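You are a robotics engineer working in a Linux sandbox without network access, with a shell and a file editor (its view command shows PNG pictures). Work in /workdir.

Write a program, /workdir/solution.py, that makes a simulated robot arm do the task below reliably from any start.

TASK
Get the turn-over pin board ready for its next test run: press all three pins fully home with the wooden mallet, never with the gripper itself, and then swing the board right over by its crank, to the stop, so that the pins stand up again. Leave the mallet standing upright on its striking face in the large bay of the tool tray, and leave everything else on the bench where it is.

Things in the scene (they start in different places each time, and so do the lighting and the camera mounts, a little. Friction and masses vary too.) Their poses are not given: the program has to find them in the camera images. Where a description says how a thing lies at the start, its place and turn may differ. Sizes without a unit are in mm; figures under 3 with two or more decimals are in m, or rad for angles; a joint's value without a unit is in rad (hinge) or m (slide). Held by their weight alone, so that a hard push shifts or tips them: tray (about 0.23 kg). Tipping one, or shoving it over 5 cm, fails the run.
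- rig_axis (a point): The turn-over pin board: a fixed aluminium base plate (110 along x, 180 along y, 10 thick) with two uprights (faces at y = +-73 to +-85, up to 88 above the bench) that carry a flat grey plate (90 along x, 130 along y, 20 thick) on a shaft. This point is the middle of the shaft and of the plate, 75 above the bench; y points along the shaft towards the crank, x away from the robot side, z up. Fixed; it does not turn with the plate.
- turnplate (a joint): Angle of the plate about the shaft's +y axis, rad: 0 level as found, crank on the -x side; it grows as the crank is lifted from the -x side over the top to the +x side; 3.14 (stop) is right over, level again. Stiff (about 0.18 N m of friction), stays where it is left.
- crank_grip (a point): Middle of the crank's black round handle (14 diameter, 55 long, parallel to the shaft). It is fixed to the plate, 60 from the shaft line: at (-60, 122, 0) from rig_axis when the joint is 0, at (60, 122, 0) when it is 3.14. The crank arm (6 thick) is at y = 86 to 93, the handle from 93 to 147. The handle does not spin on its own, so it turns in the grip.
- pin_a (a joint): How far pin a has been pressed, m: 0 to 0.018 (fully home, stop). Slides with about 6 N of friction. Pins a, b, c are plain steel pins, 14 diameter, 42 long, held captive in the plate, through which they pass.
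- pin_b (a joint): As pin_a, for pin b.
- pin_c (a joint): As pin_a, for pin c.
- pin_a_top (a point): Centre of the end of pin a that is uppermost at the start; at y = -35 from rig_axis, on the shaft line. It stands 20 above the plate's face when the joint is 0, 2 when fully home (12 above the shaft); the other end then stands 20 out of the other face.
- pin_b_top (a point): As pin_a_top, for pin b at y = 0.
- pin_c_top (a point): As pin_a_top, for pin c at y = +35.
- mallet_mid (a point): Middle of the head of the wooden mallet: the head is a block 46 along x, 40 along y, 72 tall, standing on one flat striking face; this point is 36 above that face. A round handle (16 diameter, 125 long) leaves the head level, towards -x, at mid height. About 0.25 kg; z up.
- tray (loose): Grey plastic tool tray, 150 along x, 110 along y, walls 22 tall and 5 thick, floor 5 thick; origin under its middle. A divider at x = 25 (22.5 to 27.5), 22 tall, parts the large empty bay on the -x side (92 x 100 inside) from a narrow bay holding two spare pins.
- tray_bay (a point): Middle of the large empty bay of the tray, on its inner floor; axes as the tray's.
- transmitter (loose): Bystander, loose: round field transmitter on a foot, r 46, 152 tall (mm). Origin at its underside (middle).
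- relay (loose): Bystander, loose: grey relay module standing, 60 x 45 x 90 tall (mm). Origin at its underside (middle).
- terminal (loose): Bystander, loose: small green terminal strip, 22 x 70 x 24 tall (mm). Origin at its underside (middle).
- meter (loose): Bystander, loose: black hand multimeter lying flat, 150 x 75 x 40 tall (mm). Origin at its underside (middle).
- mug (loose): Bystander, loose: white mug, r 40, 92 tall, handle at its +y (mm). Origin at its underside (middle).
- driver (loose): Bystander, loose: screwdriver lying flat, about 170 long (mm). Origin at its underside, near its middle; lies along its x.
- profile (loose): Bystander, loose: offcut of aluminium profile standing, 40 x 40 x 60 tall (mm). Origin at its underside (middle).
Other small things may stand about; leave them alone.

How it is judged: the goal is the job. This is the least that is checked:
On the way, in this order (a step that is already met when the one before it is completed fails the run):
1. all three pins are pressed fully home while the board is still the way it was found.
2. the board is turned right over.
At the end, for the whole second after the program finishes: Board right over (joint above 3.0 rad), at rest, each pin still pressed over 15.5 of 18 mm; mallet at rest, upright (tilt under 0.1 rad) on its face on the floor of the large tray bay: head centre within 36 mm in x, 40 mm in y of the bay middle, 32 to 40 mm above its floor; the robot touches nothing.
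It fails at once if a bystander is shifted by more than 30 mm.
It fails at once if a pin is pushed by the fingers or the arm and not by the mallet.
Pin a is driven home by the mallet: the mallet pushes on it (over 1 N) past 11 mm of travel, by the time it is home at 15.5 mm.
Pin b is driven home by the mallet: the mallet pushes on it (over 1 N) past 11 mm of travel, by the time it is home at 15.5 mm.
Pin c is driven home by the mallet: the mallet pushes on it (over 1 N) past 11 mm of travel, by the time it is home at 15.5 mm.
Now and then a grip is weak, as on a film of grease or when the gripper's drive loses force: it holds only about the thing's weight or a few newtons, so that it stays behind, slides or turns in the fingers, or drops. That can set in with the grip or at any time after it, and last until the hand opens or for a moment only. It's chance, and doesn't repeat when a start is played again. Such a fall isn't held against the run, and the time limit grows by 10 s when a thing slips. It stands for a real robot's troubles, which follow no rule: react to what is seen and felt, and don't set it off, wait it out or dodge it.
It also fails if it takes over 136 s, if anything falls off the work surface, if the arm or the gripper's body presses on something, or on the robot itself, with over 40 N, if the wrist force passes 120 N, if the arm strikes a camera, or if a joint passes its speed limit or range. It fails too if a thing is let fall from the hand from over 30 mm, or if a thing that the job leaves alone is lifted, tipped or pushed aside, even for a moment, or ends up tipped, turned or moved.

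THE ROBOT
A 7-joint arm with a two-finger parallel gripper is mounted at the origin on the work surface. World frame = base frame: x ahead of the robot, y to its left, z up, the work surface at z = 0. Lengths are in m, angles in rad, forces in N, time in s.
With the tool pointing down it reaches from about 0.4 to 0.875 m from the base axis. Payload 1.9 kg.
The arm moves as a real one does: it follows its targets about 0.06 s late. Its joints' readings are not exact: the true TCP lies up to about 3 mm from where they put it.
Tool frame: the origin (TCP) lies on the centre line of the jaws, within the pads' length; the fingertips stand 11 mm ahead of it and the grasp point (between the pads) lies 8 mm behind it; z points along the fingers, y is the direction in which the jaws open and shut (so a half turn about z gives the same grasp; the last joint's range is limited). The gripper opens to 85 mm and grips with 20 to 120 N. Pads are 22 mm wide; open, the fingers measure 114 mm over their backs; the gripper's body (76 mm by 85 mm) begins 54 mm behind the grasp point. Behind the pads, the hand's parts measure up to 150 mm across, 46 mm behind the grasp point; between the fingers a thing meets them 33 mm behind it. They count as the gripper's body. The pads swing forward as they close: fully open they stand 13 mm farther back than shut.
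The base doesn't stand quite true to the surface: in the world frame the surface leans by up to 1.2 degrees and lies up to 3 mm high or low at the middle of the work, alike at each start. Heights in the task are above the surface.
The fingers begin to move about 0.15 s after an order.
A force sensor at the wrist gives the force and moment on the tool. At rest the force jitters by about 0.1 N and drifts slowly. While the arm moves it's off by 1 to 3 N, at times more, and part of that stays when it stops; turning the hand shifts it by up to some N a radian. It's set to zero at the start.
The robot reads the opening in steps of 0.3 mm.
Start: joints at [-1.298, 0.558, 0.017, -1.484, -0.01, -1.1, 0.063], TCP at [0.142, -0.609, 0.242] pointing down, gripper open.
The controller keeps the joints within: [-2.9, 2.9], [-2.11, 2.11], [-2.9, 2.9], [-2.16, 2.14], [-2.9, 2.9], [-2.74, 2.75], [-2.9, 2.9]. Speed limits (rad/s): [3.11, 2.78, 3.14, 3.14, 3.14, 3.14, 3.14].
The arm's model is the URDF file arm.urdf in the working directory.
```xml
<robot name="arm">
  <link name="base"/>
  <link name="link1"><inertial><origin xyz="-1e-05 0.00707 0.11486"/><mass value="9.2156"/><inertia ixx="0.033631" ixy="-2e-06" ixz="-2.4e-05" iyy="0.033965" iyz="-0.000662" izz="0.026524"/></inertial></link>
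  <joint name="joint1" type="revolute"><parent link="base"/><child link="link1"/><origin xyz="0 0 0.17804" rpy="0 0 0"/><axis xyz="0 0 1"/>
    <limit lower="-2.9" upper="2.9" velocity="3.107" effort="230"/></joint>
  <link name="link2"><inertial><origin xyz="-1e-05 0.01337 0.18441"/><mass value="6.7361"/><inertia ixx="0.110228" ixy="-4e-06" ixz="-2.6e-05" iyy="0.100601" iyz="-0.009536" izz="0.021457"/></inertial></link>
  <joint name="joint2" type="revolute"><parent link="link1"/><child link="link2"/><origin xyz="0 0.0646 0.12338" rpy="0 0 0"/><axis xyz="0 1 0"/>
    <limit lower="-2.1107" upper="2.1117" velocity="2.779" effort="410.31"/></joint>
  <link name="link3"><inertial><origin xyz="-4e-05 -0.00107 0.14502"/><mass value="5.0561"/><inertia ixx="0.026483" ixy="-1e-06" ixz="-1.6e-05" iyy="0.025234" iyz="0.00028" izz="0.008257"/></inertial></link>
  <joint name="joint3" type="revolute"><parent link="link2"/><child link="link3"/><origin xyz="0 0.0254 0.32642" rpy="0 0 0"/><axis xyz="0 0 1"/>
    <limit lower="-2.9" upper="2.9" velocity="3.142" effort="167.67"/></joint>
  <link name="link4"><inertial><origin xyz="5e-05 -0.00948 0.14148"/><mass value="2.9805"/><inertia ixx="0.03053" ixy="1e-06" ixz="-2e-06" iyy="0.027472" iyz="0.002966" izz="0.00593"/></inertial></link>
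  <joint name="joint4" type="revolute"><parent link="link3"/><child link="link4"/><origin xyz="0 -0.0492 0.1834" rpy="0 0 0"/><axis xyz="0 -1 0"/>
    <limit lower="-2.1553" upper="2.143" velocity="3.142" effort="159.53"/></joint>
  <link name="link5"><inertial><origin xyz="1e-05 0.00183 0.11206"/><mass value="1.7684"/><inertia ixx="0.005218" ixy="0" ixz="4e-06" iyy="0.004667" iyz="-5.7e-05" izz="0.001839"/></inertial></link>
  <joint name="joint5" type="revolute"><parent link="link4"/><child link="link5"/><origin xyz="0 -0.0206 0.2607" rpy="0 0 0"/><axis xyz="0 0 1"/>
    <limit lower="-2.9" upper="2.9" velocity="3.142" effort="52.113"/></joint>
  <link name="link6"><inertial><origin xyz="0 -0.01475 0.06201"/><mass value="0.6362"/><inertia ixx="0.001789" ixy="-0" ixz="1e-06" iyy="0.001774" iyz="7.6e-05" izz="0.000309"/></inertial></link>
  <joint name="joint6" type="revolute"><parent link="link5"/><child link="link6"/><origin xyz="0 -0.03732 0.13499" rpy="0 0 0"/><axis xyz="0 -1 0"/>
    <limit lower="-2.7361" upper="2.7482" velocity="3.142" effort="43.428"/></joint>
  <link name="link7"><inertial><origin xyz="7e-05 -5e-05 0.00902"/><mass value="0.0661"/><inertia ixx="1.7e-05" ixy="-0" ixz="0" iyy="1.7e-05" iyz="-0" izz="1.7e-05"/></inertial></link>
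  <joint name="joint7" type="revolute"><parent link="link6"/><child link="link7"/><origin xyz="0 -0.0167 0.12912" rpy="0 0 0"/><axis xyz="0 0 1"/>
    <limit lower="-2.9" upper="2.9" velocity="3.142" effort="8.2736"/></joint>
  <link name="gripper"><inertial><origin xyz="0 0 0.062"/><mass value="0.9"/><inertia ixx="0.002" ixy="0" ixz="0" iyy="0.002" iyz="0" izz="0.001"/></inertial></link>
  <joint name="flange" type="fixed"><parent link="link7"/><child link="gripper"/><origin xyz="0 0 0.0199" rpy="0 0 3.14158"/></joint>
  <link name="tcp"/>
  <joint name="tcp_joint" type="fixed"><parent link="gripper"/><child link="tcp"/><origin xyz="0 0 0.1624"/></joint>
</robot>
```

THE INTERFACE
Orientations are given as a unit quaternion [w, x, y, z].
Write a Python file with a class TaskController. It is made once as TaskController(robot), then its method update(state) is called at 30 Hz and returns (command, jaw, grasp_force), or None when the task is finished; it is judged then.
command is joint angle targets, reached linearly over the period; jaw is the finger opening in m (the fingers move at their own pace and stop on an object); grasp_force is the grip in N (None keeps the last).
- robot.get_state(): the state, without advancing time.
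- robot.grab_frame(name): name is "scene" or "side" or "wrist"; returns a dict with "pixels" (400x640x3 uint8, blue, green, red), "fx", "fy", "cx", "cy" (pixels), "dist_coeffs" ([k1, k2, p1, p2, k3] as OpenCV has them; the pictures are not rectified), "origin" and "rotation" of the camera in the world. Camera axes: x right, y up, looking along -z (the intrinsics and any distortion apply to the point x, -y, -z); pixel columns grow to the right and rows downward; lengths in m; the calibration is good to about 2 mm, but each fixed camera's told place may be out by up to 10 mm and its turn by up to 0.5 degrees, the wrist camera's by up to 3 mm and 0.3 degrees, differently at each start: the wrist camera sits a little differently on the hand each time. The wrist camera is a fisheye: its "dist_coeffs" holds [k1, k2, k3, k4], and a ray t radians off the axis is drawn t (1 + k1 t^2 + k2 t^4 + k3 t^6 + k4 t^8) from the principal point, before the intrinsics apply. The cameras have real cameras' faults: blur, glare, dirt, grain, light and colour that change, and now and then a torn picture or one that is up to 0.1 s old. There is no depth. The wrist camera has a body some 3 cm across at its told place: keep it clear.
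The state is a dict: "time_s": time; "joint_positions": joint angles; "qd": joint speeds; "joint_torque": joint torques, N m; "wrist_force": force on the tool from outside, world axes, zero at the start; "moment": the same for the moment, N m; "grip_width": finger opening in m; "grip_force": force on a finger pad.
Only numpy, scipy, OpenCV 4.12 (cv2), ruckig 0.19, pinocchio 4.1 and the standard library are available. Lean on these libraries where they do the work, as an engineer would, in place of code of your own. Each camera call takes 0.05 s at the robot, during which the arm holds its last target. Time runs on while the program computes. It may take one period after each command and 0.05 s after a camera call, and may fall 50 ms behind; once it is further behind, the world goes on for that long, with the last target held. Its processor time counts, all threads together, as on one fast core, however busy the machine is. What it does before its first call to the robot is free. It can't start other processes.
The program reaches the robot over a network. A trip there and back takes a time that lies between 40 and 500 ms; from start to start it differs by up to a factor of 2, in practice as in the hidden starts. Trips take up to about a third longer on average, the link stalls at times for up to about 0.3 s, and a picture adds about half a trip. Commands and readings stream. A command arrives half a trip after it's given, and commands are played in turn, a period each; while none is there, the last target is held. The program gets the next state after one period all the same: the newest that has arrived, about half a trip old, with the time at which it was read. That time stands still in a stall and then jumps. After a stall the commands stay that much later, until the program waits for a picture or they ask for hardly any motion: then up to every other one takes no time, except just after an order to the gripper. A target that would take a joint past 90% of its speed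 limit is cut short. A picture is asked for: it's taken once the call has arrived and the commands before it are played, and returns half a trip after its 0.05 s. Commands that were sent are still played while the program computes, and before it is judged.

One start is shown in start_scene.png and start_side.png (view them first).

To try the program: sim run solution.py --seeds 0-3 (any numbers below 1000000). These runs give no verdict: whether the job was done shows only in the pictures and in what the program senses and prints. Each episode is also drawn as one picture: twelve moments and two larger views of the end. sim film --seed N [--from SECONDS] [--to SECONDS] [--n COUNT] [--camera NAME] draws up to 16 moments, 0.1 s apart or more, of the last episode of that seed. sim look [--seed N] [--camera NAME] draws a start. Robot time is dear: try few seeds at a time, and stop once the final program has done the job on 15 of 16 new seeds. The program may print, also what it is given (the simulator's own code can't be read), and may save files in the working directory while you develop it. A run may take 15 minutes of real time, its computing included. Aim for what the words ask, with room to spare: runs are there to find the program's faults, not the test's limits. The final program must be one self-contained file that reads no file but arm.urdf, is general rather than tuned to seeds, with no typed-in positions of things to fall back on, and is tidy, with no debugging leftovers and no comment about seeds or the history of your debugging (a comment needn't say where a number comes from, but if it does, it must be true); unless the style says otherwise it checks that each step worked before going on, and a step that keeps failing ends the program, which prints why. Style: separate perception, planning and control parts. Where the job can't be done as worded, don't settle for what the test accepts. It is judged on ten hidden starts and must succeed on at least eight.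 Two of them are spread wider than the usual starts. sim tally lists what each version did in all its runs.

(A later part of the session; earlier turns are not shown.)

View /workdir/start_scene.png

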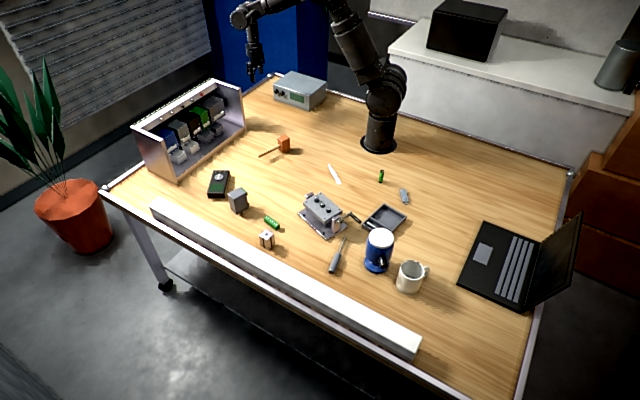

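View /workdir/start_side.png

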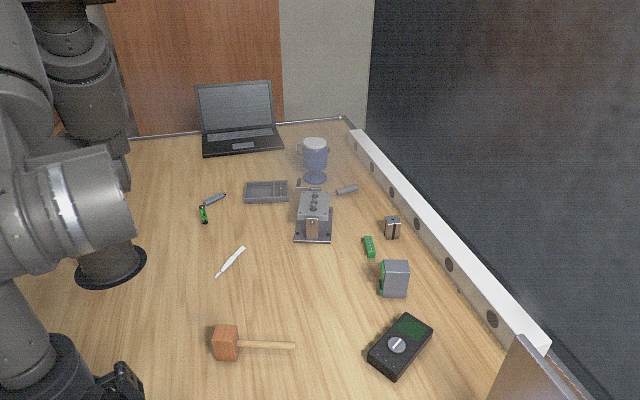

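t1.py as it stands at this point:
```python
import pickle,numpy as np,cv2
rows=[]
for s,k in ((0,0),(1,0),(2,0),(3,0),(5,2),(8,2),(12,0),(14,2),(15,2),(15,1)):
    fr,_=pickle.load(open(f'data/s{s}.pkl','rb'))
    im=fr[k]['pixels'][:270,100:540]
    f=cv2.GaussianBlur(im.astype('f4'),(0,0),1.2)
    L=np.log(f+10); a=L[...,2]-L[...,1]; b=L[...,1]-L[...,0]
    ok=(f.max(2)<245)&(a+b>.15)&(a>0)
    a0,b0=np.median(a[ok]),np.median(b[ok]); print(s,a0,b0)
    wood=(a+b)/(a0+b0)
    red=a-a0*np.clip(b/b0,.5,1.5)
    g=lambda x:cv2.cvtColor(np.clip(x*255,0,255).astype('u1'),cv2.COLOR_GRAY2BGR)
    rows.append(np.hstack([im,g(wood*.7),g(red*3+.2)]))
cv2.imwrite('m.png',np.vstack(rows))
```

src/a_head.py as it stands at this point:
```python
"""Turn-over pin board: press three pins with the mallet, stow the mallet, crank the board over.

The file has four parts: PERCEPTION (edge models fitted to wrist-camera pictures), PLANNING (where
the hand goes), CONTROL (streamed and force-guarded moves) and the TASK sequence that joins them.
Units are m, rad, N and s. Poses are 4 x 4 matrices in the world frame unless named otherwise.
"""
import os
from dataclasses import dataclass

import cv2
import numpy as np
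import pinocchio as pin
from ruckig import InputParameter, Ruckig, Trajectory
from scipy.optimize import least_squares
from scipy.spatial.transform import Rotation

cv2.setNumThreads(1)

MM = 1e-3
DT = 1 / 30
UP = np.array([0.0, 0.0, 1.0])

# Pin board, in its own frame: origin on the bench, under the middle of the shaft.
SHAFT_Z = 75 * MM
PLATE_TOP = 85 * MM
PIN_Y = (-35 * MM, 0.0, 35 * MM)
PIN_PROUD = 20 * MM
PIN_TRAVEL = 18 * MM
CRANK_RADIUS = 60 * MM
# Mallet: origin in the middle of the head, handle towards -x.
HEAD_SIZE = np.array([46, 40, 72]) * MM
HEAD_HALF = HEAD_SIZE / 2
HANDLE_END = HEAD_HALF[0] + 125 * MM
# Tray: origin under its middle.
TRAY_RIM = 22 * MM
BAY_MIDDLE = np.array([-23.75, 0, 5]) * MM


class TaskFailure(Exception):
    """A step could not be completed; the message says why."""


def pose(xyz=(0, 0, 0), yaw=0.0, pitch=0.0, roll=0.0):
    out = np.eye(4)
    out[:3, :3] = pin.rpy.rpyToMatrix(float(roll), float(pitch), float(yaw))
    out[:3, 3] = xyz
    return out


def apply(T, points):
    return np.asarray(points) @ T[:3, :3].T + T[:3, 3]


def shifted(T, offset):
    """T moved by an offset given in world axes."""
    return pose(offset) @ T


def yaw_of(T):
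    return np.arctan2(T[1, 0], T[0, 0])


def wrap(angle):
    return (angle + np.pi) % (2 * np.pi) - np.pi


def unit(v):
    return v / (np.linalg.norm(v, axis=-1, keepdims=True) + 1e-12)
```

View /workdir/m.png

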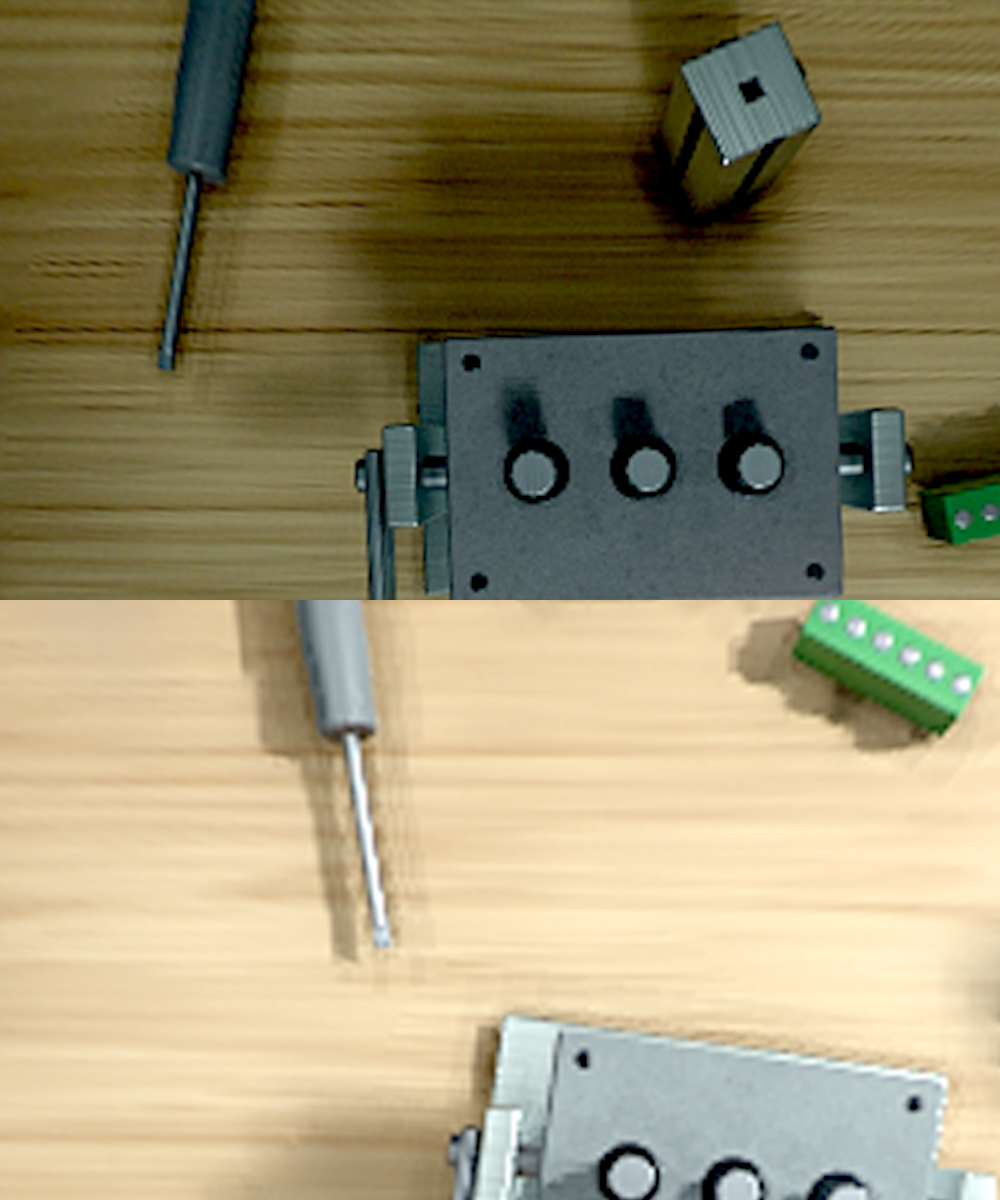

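```bash
cd /workdir; cat > src/c_models.py <<'E'
class Shape:
    """Edge samples of a thing in its own frame, and the solids that can hide them."""

    SPACING = 3 * MM

    def __init__(self):
        self.points, self.tangents = np.zeros((0, 3)), np.zeros((0, 3))
        self.boxes, self.rods = [], []

    def _add(self, points, tangents):
        self.points = np.vstack([self.points, points])
        self.tangents = np.vstack([self.tangents, np.broadcast_to(tangents, points.shape)])

    def _along(self, a, b):
        n = max(1, round(np.linalg.norm(b - a) / self.SPACING))
        return a + np.outer((np.arange(n) + 0.5) / n, b - a)

    def rectangle(self, T, half):
        corners = apply(T, np.array([(1, 1, 0), (-1, 1, 0), (-1, -1, 0), (1, -1, 0)]) * [half[0], half[1], 0])
        for a, b in zip(corners, np.roll(corners, 1, axis=0)):
            self._add(self._along(a, b), unit(b - a))
        return corners

    def ring(self, T, radius):
        t = np.linspace(0, 2 * np.pi, max(8, round(2 * np.pi * radius / self.SPACING)), endpoint=False)
        self._add(apply(T, radius * np.c_[np.cos(t), np.sin(t), 0 * t]),
                  np.c_[-np.sin(t), np.cos(t), 0 * t] @ T[:3, :3].T)

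    def box(self, T, size, edges=True, solid=True):
        half = np.asarray(size) / 2
        if solid:
            self.boxes.append((np.linalg.inv(T), half))
        if edges:
            top, bottom = (self.rectangle(T @ pose(s * half[2] * UP), half) for s in (1, -1))
            for a, b in zip(top, bottom):
                self._add(self._along(a, b), unit(b - a))

    def rod(self, T, radius, length):
        """Cylinder along z of T, centred on it."""
        self.rods.append((T, radius, length / 2))
        for s in (1, -1):
            self.ring(T @ pose(s * length / 2 * UP), radius)

    def outline(self, eye):
        """Points and tangents of the edges that can be seen from eye."""
        points, tangents = [self.points], [self.tangents]
        for T, radius, half in self.rods:
            axis = T[:3, 2]
            side = radius * unit(np.cross(axis, eye - T[:3, 3]))
            spine = self._along(T[:3, 3] - half * axis, T[:3, 3] + half * axis)
            points += [spine + side, spine - side]
            tangents += [np.broadcast_to(axis, spine.shape)] * 2
        points, tangents = np.vstack(points), np.vstack(tangents)
        seen = ~self.hides(points, eye)
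        return points[seen], tangents[seen]

    def hides(self, points, eye, skin=0.3 * MM):
        """For each point, whether the line from it to the eye passes through a solid."""
        hidden = np.zeros(len(points), bool)
        for inverse, half in self.boxes:
            p = apply(inverse, points)
            d = apply(inverse, eye) - p + 1e-12
            a, b = (skin - half - p) / d, (half - skin - p) / d
            hidden |= np.maximum(np.minimum(a, b).max(1), 0) < np.maximum(a, b).min(1)
        for T, radius, half in self.rods:
            p = (points - T[:3, 3]) @ T[:3, :3]
            d = (eye - points) @ T[:3, :3] + 1e-12
            a, b = (skin - half - p[:, 2]) / d[:, 2], (half - skin - p[:, 2]) / d[:, 2]
            first, last = np.maximum(np.minimum(a, b), 0), np.maximum(a, b)
            nearest = np.clip(-(p * d)[:, :2].sum(1) / (d * d)[:, :2].sum(1), first, last)
            hidden |= (first < last) & (np.hypot(*(p + nearest[:, None] * d)[:, :2].T) < radius - skin)
        return hidden


def rig_shape(angle=0.0, proud=PIN_PROUD):
    """The pin board with its plate at an angle and its pins standing proud of the upper face."""
    shape = Shape()
    shape.box(pose(5 * MM * UP), np.array([110, 180, 10]) * MM)
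    for y in (-79 * MM, 79 * MM):
        shape.box(pose((0, y, 49 * MM)), np.array([34, 12, 78]) * MM)
    plate = pose(SHAFT_Z * UP, pitch=angle)
    shape.box(plate, np.array([90, 130, 20]) * MM)
    face = plate @ pose(roll=np.pi * (angle > np.pi / 2)) @ pose(10 * MM * UP)
    for y in PIN_Y:
        shape.ring(face @ pose((0, y, 0)), 11 * MM)
        if proud is not None:
            shape.rod(face @ pose((0, y, proud / 2)), 7 * MM, proud)
    for x in (-37 * MM, 37 * MM):
        for y in (-57 * MM, 57 * MM):
            shape.ring(face @ pose((x, y, 0)), 3 * MM)
    shape.rod(plate @ pose((-CRANK_RADIUS, 120 * MM, 0), roll=np.pi / 2), 7 * MM, 54 * MM)
    return shape


def tray_shape():
    shape = Shape()
    shape.box(pose(TRAY_RIM / 2 * UP), np.array([150, 110, 22]) * MM, solid=False)
    shape.box(pose(TRAY_RIM / 2 * UP), np.array([150, 110, 22]) * MM - 2 * MM * UP, edges=False)
    shape.rectangle(pose((BAY_MIDDLE[0], 0, TRAY_RIM)), (46.25 * MM, 50 * MM))
    shape.rectangle(pose((48.75 * MM, 0, TRAY_RIM)), (21.25 * MM, 50 * MM))
    return shape


def mallet_shape():
    shape = Shape()
    shape.box(pose(), HEAD_SIZE)
    shape.rod(pose((-(HEAD_HALF[0] + HANDLE_END) / 2, 0, 0), pitch=np.pi / 2), 8 * MM, HANDLE_END - HEAD_HALF[0])
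    return shape


def visible_edges(shape, T, view):
    """World points and tangents of the shape's edges that this view shows."""
    points, tangents = shape.outline(apply(np.linalg.inv(T), view.origin))
    points, tangents = apply(T, points), tangents @ T[:3, :3].T
    seen = sample(view.clear, view.project(points)) > 0.5
    return points[seen], tangents[seen]


def edge_score(shape, T, views):
    """Mean edge response along the shape's outline; the part that is out of sight counts as none."""
    total = count = 0
    for view in views:
        points, tangents = visible_edges(shape, T, view)
        count += max(len(points), 0.3 * len(shape.points))
        if len(points):
            total += edge_response(view.edges, *view.project_edges(points, tangents)).sum()
    return total / count


def match_edges(view, points, tangents, reach):
    """For each edge sample, the strongest picture edge within reach pixels along its normal."""
    uv, normals = view.project_edges(points, tangents)
    steps = np.arange(-reach - 0.5, reach + 0.6, 0.5)
    profile = sample(view.cues, uv[:, None] + steps[:, None] * normals[:, None])
    slope = np.linalg.norm(profile[:, 2:] - profile[:, :-2], axis=2)
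    steps = steps[1:-1]
    best = np.argmax(np.sqrt(slope) * np.exp(-0.5 * (steps / reach) ** 2), axis=1)
    strength = slope[np.arange(len(best)), best]
    return uv + steps[best, None] * normals, normals, strength / np.hypot(strength, 0.06)


def fit_pose(shape, T, views, spread, reaches=(6, 4, 2.5, 2)):
    """Pull a pose onto the picture edges.

    spread holds the expected error of T along, then about, the world's axes; 0 pins that freedom.
    """
    spread = np.asarray(spread, float)
    free = spread > 0

    def placed(x):
        delta = np.zeros(6)
        delta[free] = x * spread[free]
        out = shifted(T, delta[:3])
        out[:3, :3] = pin.exp3(delta[3:]) @ T[:3, :3]
        return out

    def residuals(x, matches):
        moved = placed(x)
        return np.concatenate([x] + [((view.project(apply(moved, local)) - target) * normals).sum(1) * weight
                                     for view, local, target, normals, weight in matches])

    x = np.zeros(free.sum())
    for reach in reaches:
        matches = []
        for view in views:
            points, tangents = visible_edges(shape, placed(x), view)
            if len(points):
                local = apply(np.linalg.inv(placed(x)), points)
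                matches.append((view, local, *match_edges(view, points, tangents, reach)))
        x = least_squares(residuals, x, args=(matches,), loss="cauchy", f_scale=reach / 3, max_nfev=5).x
    return placed(x)


class PlanView:
    """The pictures merged into a map seen from straight above, true to scale at one height."""

    CELL = 3 * MM
    CORNER = np.array([0.15, -0.75])
    CELLS = (260, 500)
    REACH = (0.33, 0.92)

    def __init__(self, views, height):
        cells = np.stack(np.meshgrid(*map(np.arange, self.CELLS), indexing="ij"), -1)
        self.xy = self.CORNER + cells * self.CELL
        points = np.dstack([self.xy, np.full(self.CELLS, height)])
        total, weights = 0, 1e-9
        for view in views:
            uv = view.project(points)
            steepness = (view.origin[2] - height) / np.linalg.norm(points - view.origin, axis=2)
            weight = (sample(view.clear, uv) * steepness ** 24).astype(np.float32)[..., None]
            layers = np.dstack([edge_field(sample(view.cues, uv), 0.08), sample(view.foreign, uv),
                                sample(view.red, uv)])
            total, weights = total + weight * layers, weights + weight
        self.layers = cv2.GaussianBlur((total / weights).astype(np.float32), (0, 0), 1.0)

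    def search(self, shape, height, areas, yaws, count):
        """Best (x, y, yaw) matches of the shape's edges near a height and of its coloured areas.

        areas lists (layer, weight, inside), where inside(x, y) picks cells in the shape's frame.
        """
        points, tangents = shape.outline(10 * UP)
        level = (np.abs(points[:, 2] - height) < 11 * MM) & (np.abs(tangents[:, 2]) < 0.5)
        points, tangents = points[level], tangents[level]
        n = int(np.hypot(*points[:, :2].T).max() / self.CELL) + 7
        grid = np.stack(np.meshgrid(*[np.arange(-n, n + 1) * self.CELL] * 2, indexing="ij"), -1)
        padded = cv2.copyMakeBorder(self.layers, n, n, n, n, cv2.BORDER_CONSTANT)
        size = tuple(cv2.getOptimalDFTSize(s) for s in padded.shape[:2])
        used = [0, 1] + sorted({layer for layer, _, _ in areas})
        spectrum = fft.rfft2(np.moveaxis(padded, 2, 0)[used], size)
        best, best_yaw = np.full(self.CELLS, -np.inf), np.zeros(self.CELLS)
        for yaw in yaws:
            turn = pose(yaw=yaw)[:2, :2]
            template = np.zeros((4, 2 * n + 1, 2 * n + 1), np.float32)
            row, col = (np.rint(points[:, :2] @ turn.T / self.CELL).astype(int) + n).T
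            along = (tangents[:, :2] @ turn.T) @ [1, 1j]
            np.add.at(template[0], (row, col), (along ** 2).real / len(points))
            np.add.at(template[1], (row, col), -(along ** 2).imag / len(points))
            for layer, weight, inside in areas:
                mask = inside(*np.moveaxis(grid @ turn, 2, 0))
                template[layer] += weight * mask / mask.sum()
            product = (spectrum * fft.rfft2(template[used], size).conj()).sum(0)
            score = fft.irfft2(product, size)[:self.CELLS[0], :self.CELLS[1]]
            best_yaw[score > best] = yaw
            best = np.maximum(best, score)
        radius = np.linalg.norm(self.xy, axis=2)
        best[(radius < self.REACH[0]) | (radius > self.REACH[1])] = -np.inf
        found = []
        for _ in range(count):
            cell = np.unravel_index(best.argmax(), best.shape)
            found.append((*self.xy[cell], best_yaw[cell], best[cell]))
            best[np.linalg.norm(self.xy - self.xy[cell], axis=2) < 25 * MM] = -np.inf
        return found


def within(half_x, half_y, x0=0.0, y0=0.0):
    return lambda x, y: (np.abs(x - x0) < half_x * MM) & (np.abs(y - y0) < half_y * MM)


def around(half_x, half_y, width):
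    return lambda x, y: within(half_x + width, half_y + width)(x, y) & ~within(half_x, half_y)(x, y)


FOREIGN, RED = 2, 3
ON_BENCH = (15 * MM, 15 * MM, 6 * MM, 0, 0, 0.1)
RIG, TRAY, MALLET = rig_shape(), tray_shape(), mallet_shape()


def facing(views, T, count=1):
    """The views that look most steeply down on a thing and show it."""
    def merit(view):
        return unit(view.origin - T[:3, 3])[2] + sample(view.clear, view.project(T[None, :3, 3]))[0]
    return sorted(views, key=merit, reverse=True)[:count]


def best_fit(shape, guesses, views):
    """Fit each guess in the views that show it best; returns the winning pose and its edge score."""
    fits = []
    for T in guesses:
        near = facing(views, T)
        T = fit_pose(shape, T, near, ON_BENCH, (4, 2.5, 1.5))
        fits.append((T, edge_score(shape, T, near)))
    print('   ', [(np.round(T[:3,3],3), round(yaw_of(T),2), round(s,2)) for T, s in fits])
    return max(fits, key=lambda fit: fit[1])


def find_rig(views):
    areas = [(FOREIGN, 0.2, within(42, 62)), (FOREIGN, 0.1, within(5, 24, -CRANK_RADIUS, 0.12))]
    found = PlanView(views, PLATE_TOP).search(RIG, PLATE_TOP, areas, np.radians(np.arange(-84, 85, 6)), 3)
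    print(np.round(found,3).tolist())
    return best_fit(RIG, [pose((x, y, 0), yaw) for x, y, yaw, _ in found], views)


def find_tray(views, rig):
    areas = [(FOREIGN, 0.35, within(72, 52)), (FOREIGN, -0.2, around(80, 60, 10))]
    found = PlanView(views, TRAY_RIM).search(TRAY, TRAY_RIM, areas, np.radians(np.arange(0, 360, 6)), 4)
    print(np.round(found,3).tolist())
    found = [f for f in found if np.hypot(*(rig[:2, 3] - f[:2])) > 0.09]
    return best_fit(TRAY, [pose((x, y, 0), yaw + flip) for x, y, yaw, _ in found for flip in (0, np.pi)], views)
E
sed -i 's/^from scipy.optimize/from scipy import fft\nfrom scipy.optimize/' src/a_head.py
cat > dev.py <<'E'
import pickle,time,sys,glob
exec(''.join(open(f).read() for f in sorted(glob.glob('src/[a-d]*.py'))))
np.set_printoptions(precision=4,suppress=True,linewidth=170,legacy='1.25')
def draw(shape,T,v,half=75,size=375,c=None):
    p,_=visible_edges(shape,T,v)
    if c is None: c=v.project(p.mean(0) if len(p) else T[:3,3])
    k=size/(2*half); M=np.array([[k,0,size/2-k*c[0]],[0,k,size/2-k*c[1]]])
    im=cv2.warpAffine(v.pixels,M,(size,size),flags=cv2.INTER_CUBIC); 
    if im.mean()<80: im=(255*(im/255)**.6).astype('u1')
    for u in v.project(p): cv2.circle(im,tuple(np.rint(M@[*u,1]).astype(int).tolist()),1,(255,0,255),-1)
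    return im
def sheet(ims,n,name='m.png'):
    while len(ims)%n: ims.append(ims[0]*0)
    cv2.imwrite(name,np.vstack([np.hstack(ims[i:i+n]) for i in range(0,len(ims),n)]))
E
cat > t3.py <<'E'
exec(open('dev.py').read())
ims=[]
for s in (0,1,2,3,5,8,12,14,15,16):
    fr=pickle.load(open(f'data/s{s}.pkl','rb'))[0]
    t=time.process_time(); vs=[View(f) for f in fr[:3]]; t1=time.process_time()
    print('seed',s)
    R,a=find_rig(vs); t2=time.process_time(); T,b=find_tray(vs,R); t3=time.process_time()
    print(t1-t,t2-t1,t3-t2)
    ims+=[draw(RIG,R,facing(vs,R)[0]),draw(TRAY,T,facing(vs,T)[0])]
sheet(ims,4)
E
OMP_NUM_THREADS=1 python3 t3.py
```

View /workdir/m.png

```text
seed 0
[[0.474, -0.165, -0.524, 0.574], [0.405, 0.588, -1.466, 0.462], [0.351, 0.591, -0.105, 0.462]]
    [(array([ 0.475, -0.165,  0.001]), -0.53, 0.57), (array([0.406, 0.583, 0.005]), -1.51, 0.05), (array([0.352, 0.59 , 0.003]), -0.09, 0.05)]
[[0.411, 0.267, 5.76, 0.972], [0.369, 0.291, 2.618, 0.602], [0.534, 0.639, 1.571, 0.589], [0.309, 0.636, 4.712, 0.584]]
    [(array([ 0.406,  0.265, -0.015]), -0.5, 0.77), (array([ 0.405,  0.265, -0.016]), 2.64, 0.64), (array([ 0.367,  0.288, -0.005]), 2.64, 0.55), (array([ 0.367,  0.288, -0.009]), -0.51, 0.41), (array([ 0.534,  0.64 , -0.001]), 1.58, 0.36), (array([ 0.534,  0.64 , -0.001]), -1.57, 0.35), (array([0.313, 0.632, 0.006]), -1.56, 0.32), (array([0.313, 0.631, 0.006]), 1.58, 0.32)]
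0.09652828799999996 0.25985496500000005 0.40056025799999995
seed 1
[[0.624, -0.015, 0.0, 0.698], [0.531, 0.339, -1.466, 0.525], [0.405, 0.588, -1.466, 0.504]]
    [(array([ 0.624, -0.014, -0.001]), 0.03, 0.65), (array([ 0.532,  0.34 , -0.007]), -1.47, 0.14), (array([0.406, 0.583, 0.004]), -1.5, 0.08)]
[[0.531, 0.339, 0.0, 1.096], [0.504, 0.339, 3.142, 0.721], [0.627, -0.03, 1.571, 0.721], [0.558, 0.342, 0.0, 0.703]]
    [(array([ 0.53 ,  0.338, -0.002]), 0.03, 0.85), (array([ 0.53 ,  0.338, -0.002]), -3.11, 0.66), (array([ 0.503,  0.338, -0.004]), -3.12, 0.52), (array([ 0.505,  0.338, -0.001]), 0.03, 0.43), (array([0.554, 0.342, 0.002]), 0.0, 0.5), (array([0.555, 0.341, 0.001]), 3.14, 0.39)]
0.06907609000000003 0.2494392809999999 0.328810104
seed 2
[[0.45, -0.039, -0.628, 0.59], [0.552, 0.372, 1.257, 0.484], [0.396, 0.573, -1.466, 0.47]]
    [(array([ 0.451, -0.039, -0.001]), -0.6, 0.62), (array([ 0.557,  0.376, -0.013]), 1.26, 0.21), (array([0.394, 0.572, 0.005]), -1.45, 0.06)]
[[0.573, 0.381, 5.969, 1.013], [0.531, 0.396, 2.827, 0.644], [0.648, -0.411, 3.142, 0.61], [0.543, 0.369, 4.294, 0.608]]
    [(array([ 0.579,  0.386, -0.015]), -0.34, 0.73), (array([ 0.579,  0.386, -0.016]), 2.79, 0.6), (array([ 0.533,  0.402, -0.01 ]), 2.83, 0.45), (array([ 0.536,  0.401, -0.014]), -0.31, 0.31), (array([ 0.652, -0.41 , -0.   ]), -3.1, 0.42), (array([ 0.651, -0.41 ,  0.001]), 0.04, 0.41), (array([ 0.543,  0.369, -0.   ]), -1.95, 0.43), (array([ 0.546,  0.373, -0.008]), 1.18, 0.31)]
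0.03615165300000012 0.26120967399999984 0.38959908600000004
seed 3
[[0.504, -0.048, -0.105, 0.638], [0.393, 0.588, -1.466, 0.503], [0.519, 0.6, 0.0, 0.479]]
    [(array([ 0.502, -0.047, -0.001]), -0.13, 0.68), (array([0.393, 0.589, 0.   ]), -1.5, 0.08), (array([0.52 , 0.6  , 0.001]), -0.02, 0.06)]
[[0.513, 0.291, 0.0, 1.083], [0.468, 0.291, 3.142, 0.693], [0.657, -0.456, 3.037, 0.655], [0.498, -0.057, 1.466, 0.638]]
    [(array([ 0.515,  0.29 , -0.006]), 0.02, 0.85), (array([ 0.516,  0.29 , -0.015]), -3.13, 0.66), (array([0.467, 0.29 , 0.001]), -3.13, 0.58), (array([0.464, 0.293, 0.012]), 0.0, 0.39), (array([ 0.662, -0.459, -0.009]), 3.0, 0.5), (array([ 0.662, -0.461, -0.015]), -0.15, 0.48)]
0.036648486999999896 0.2666874909999999 0.3534320850000001
seed 5
[[0.51, 0.075, 0.105, 0.659], [0.498, -0.66, -1.466, 0.494], [0.396, 0.588, -1.466, 0.492]]
    [(array([ 0.508,  0.076, -0.004]), 0.09, 0.59), (array([ 0.496, -0.656,  0.011]), -1.51, 0.15), (array([0.395, 0.584, 0.004]), -1.5, 0.09)]
[[0.402, -0.231, 5.969, 1.057], [0.675, -0.465, 0.0, 0.695], [0.357, -0.219, 2.827, 0.687], [0.504, 0.09, 1.676, 0.652]]
    [(array([ 0.401, -0.229, -0.012]), -0.28, 0.77), (array([ 0.404, -0.23 , -0.001]), 2.86, 0.59), (array([ 0.687, -0.478, -0.032]), 0.03, 0.43), (array([ 0.688, -0.478, -0.034]), -3.13, 0.4), (array([ 0.353, -0.215, -0.012]), 2.87, 0.53), (array([ 0.353, -0.215, -0.015]), -0.27, 0.38)]
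0.03544805499999981 0.23727509599999985 0.329443892
seed 8
[[0.525, -0.045, -0.105, 0.641], [0.45, -0.441, 1.257, 0.483], [0.393, 0.588, -1.466, 0.482]]
    [(array([ 0.524, -0.044,  0.002]), -0.13, 0.67), (array([ 0.45 , -0.45 , -0.018]), 1.29, 0.38), (array([ 0.392,  0.59 , -0.003]), -1.51, 0.09)]
[[0.453, -0.468, 6.074, 1.006], [0.426, -0.477, 4.398, 0.652], [0.408, -0.456, 2.932, 0.642], [0.522, -0.054, 1.466, 0.625]]
    [(array([ 0.454, -0.47 , -0.004]), -0.25, 0.82), (array([ 0.454, -0.47 , -0.008]), 2.89, 0.64), (array([ 0.426, -0.48 ,  0.   ]), -1.9, 0.48), (array([ 0.426, -0.48 , -0.004]), 1.25, 0.38), (array([ 0.407, -0.459, -0.008]), 2.91, 0.5), (array([ 0.408, -0.46 , -0.01 ]), -0.23, 0.34)]
0.03485991199999994 0.23860214599999985 0.3503400440000002
seed 12
[[0.654, 0.036, 0.0, 0.6], [0.492, 0.423, -1.466, 0.466], [0.522, 0.594, 0.0, 0.465]]
    [(array([0.653, 0.035, 0.001]), -0.05, 0.62), (array([ 0.497,  0.428, -0.015]), -1.48, 0.28), (array([0.522, 0.593, 0.001]), -0.01, 0.12)]
[[0.504, 0.441, 0.0, 1.098], [0.456, 0.441, 3.142, 0.693], [0.699, -0.45, 6.178, 0.676], [0.531, 0.441, 0.0, 0.653]]
    [(array([ 0.509,  0.448, -0.017]), 0.03, 0.77), (array([ 0.509,  0.448, -0.017]), -3.11, 0.61), (array([ 0.458,  0.443, -0.009]), -3.11, 0.55), (array([ 0.458,  0.443, -0.008]), 0.03, 0.37), (array([ 0.72 , -0.464, -0.043]), -0.06, 0.45), (array([ 0.72 , -0.466, -0.049]), 3.08, 0.42), (array([ 0.526,  0.444, -0.004]), 0.02, 0.46), (array([ 0.528,  0.446, -0.01 ]), -3.13, 0.32)]
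0.03475471600000013 0.23271153800000022 0.3454826390000001
seed 14
[[0.585, 0.075, 0.838, 0.647], [0.393, 0.588, -1.466, 0.498], [0.339, 0.594, -0.105, 0.484]]
    [(array([ 0.584,  0.074, -0.001]), 0.81, 0.62), (array([0.392, 0.585, 0.003]), -1.51, 0.1), (array([0.339, 0.595, 0.   ]), -0.07, 0.05)]
[[0.555, -0.405, 5.864, 1.025], [0.528, -0.411, 4.294, 0.686], [0.48, -0.537, 6.178, 0.684], [0.513, -0.384, 2.723, 0.651]]
    [(array([ 0.558, -0.406, -0.005]), -0.44, 0.79), (array([ 0.558, -0.406, -0.006]), 2.7, 0.63), (array([ 0.53 , -0.414, -0.013]), -2.01, 0.53), (array([ 0.53 , -0.415, -0.012]), 1.13, 0.43), (array([ 0.479, -0.534,  0.008]), -0.11, 0.39), (array([ 0.48 , -0.533,  0.01 ]), 3.03, 0.34), (array([ 0.514, -0.385, -0.001]), 2.74, 0.46), (array([ 0.514, -0.385,  0.002]), -0.43, 0.31)]
0.034289357000000464 0.23156106899999962 0.34239141800000006
seed 15
[[0.546, 0.117, 0.105, 0.64], [0.552, 0.084, 0.105, 0.493], [0.423, -0.282, -1.257, 0.471]]
    [(array([ 0.548,  0.116, -0.   ]), 0.12, 0.6), (array([ 0.551,  0.089, -0.017]), 0.12, 0.19), (array([ 0.422, -0.281, -0.019]), -1.24, 0.14)]
[[0.417, -0.279, 0.314, 0.997], [0.549, 0.135, 1.676, 0.648], [0.372, -0.294, 3.456, 0.638], [0.696, -0.477, 6.178, 0.631]]
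    [(array([ 0.418, -0.279,  0.003]), 0.34, 0.78), (array([ 0.418, -0.279,  0.003]), -2.8, 0.63), (array([ 0.372, -0.293, -0.008]), -2.81, 0.46), (array([ 0.372, -0.293, -0.009]), 0.34, 0.31), (array([ 0.702, -0.482, -0.013]), -0.12, 0.36), (array([ 0.706, -0.485, -0.024]), 3.02, 0.34)]
0.03095893100000069 0.2298190799999995 0.3161546289999997
seed 16
[[0.579, -0.126, -0.524, 0.599], [0.576, -0.669, -1.466, 0.496], [0.492, 0.291, -1.466, 0.494]]
    [(array([ 0.579, -0.128,  0.001]), -0.51, 0.64), (array([ 0.577, -0.669, -0.001]), -1.52, 0.16), (array([ 0.494,  0.289, -0.011]), -1.44, 0.28)]
[[0.501, 0.282, 0.209, 1.005], [0.456, 0.273, 3.351, 0.634], [0.534, 0.636, 1.571, 0.617], [0.57, -0.141, 4.189, 0.605]]
    [(array([ 0.503,  0.283, -0.002]), 0.19, 0.84), (array([ 0.503,  0.283, -0.002]), -2.95, 0.69), (array([ 0.459,  0.274, -0.01 ]), -2.95, 0.49), (array([ 0.458,  0.274, -0.009]), 0.2, 0.37), (array([0.533, 0.634, 0.002]), 1.57, 0.31), (array([0.533, 0.635, 0.002]), -1.57, 0.31)]
0.03314583399999993 0.23271360800000007 0.33140171499999926
```

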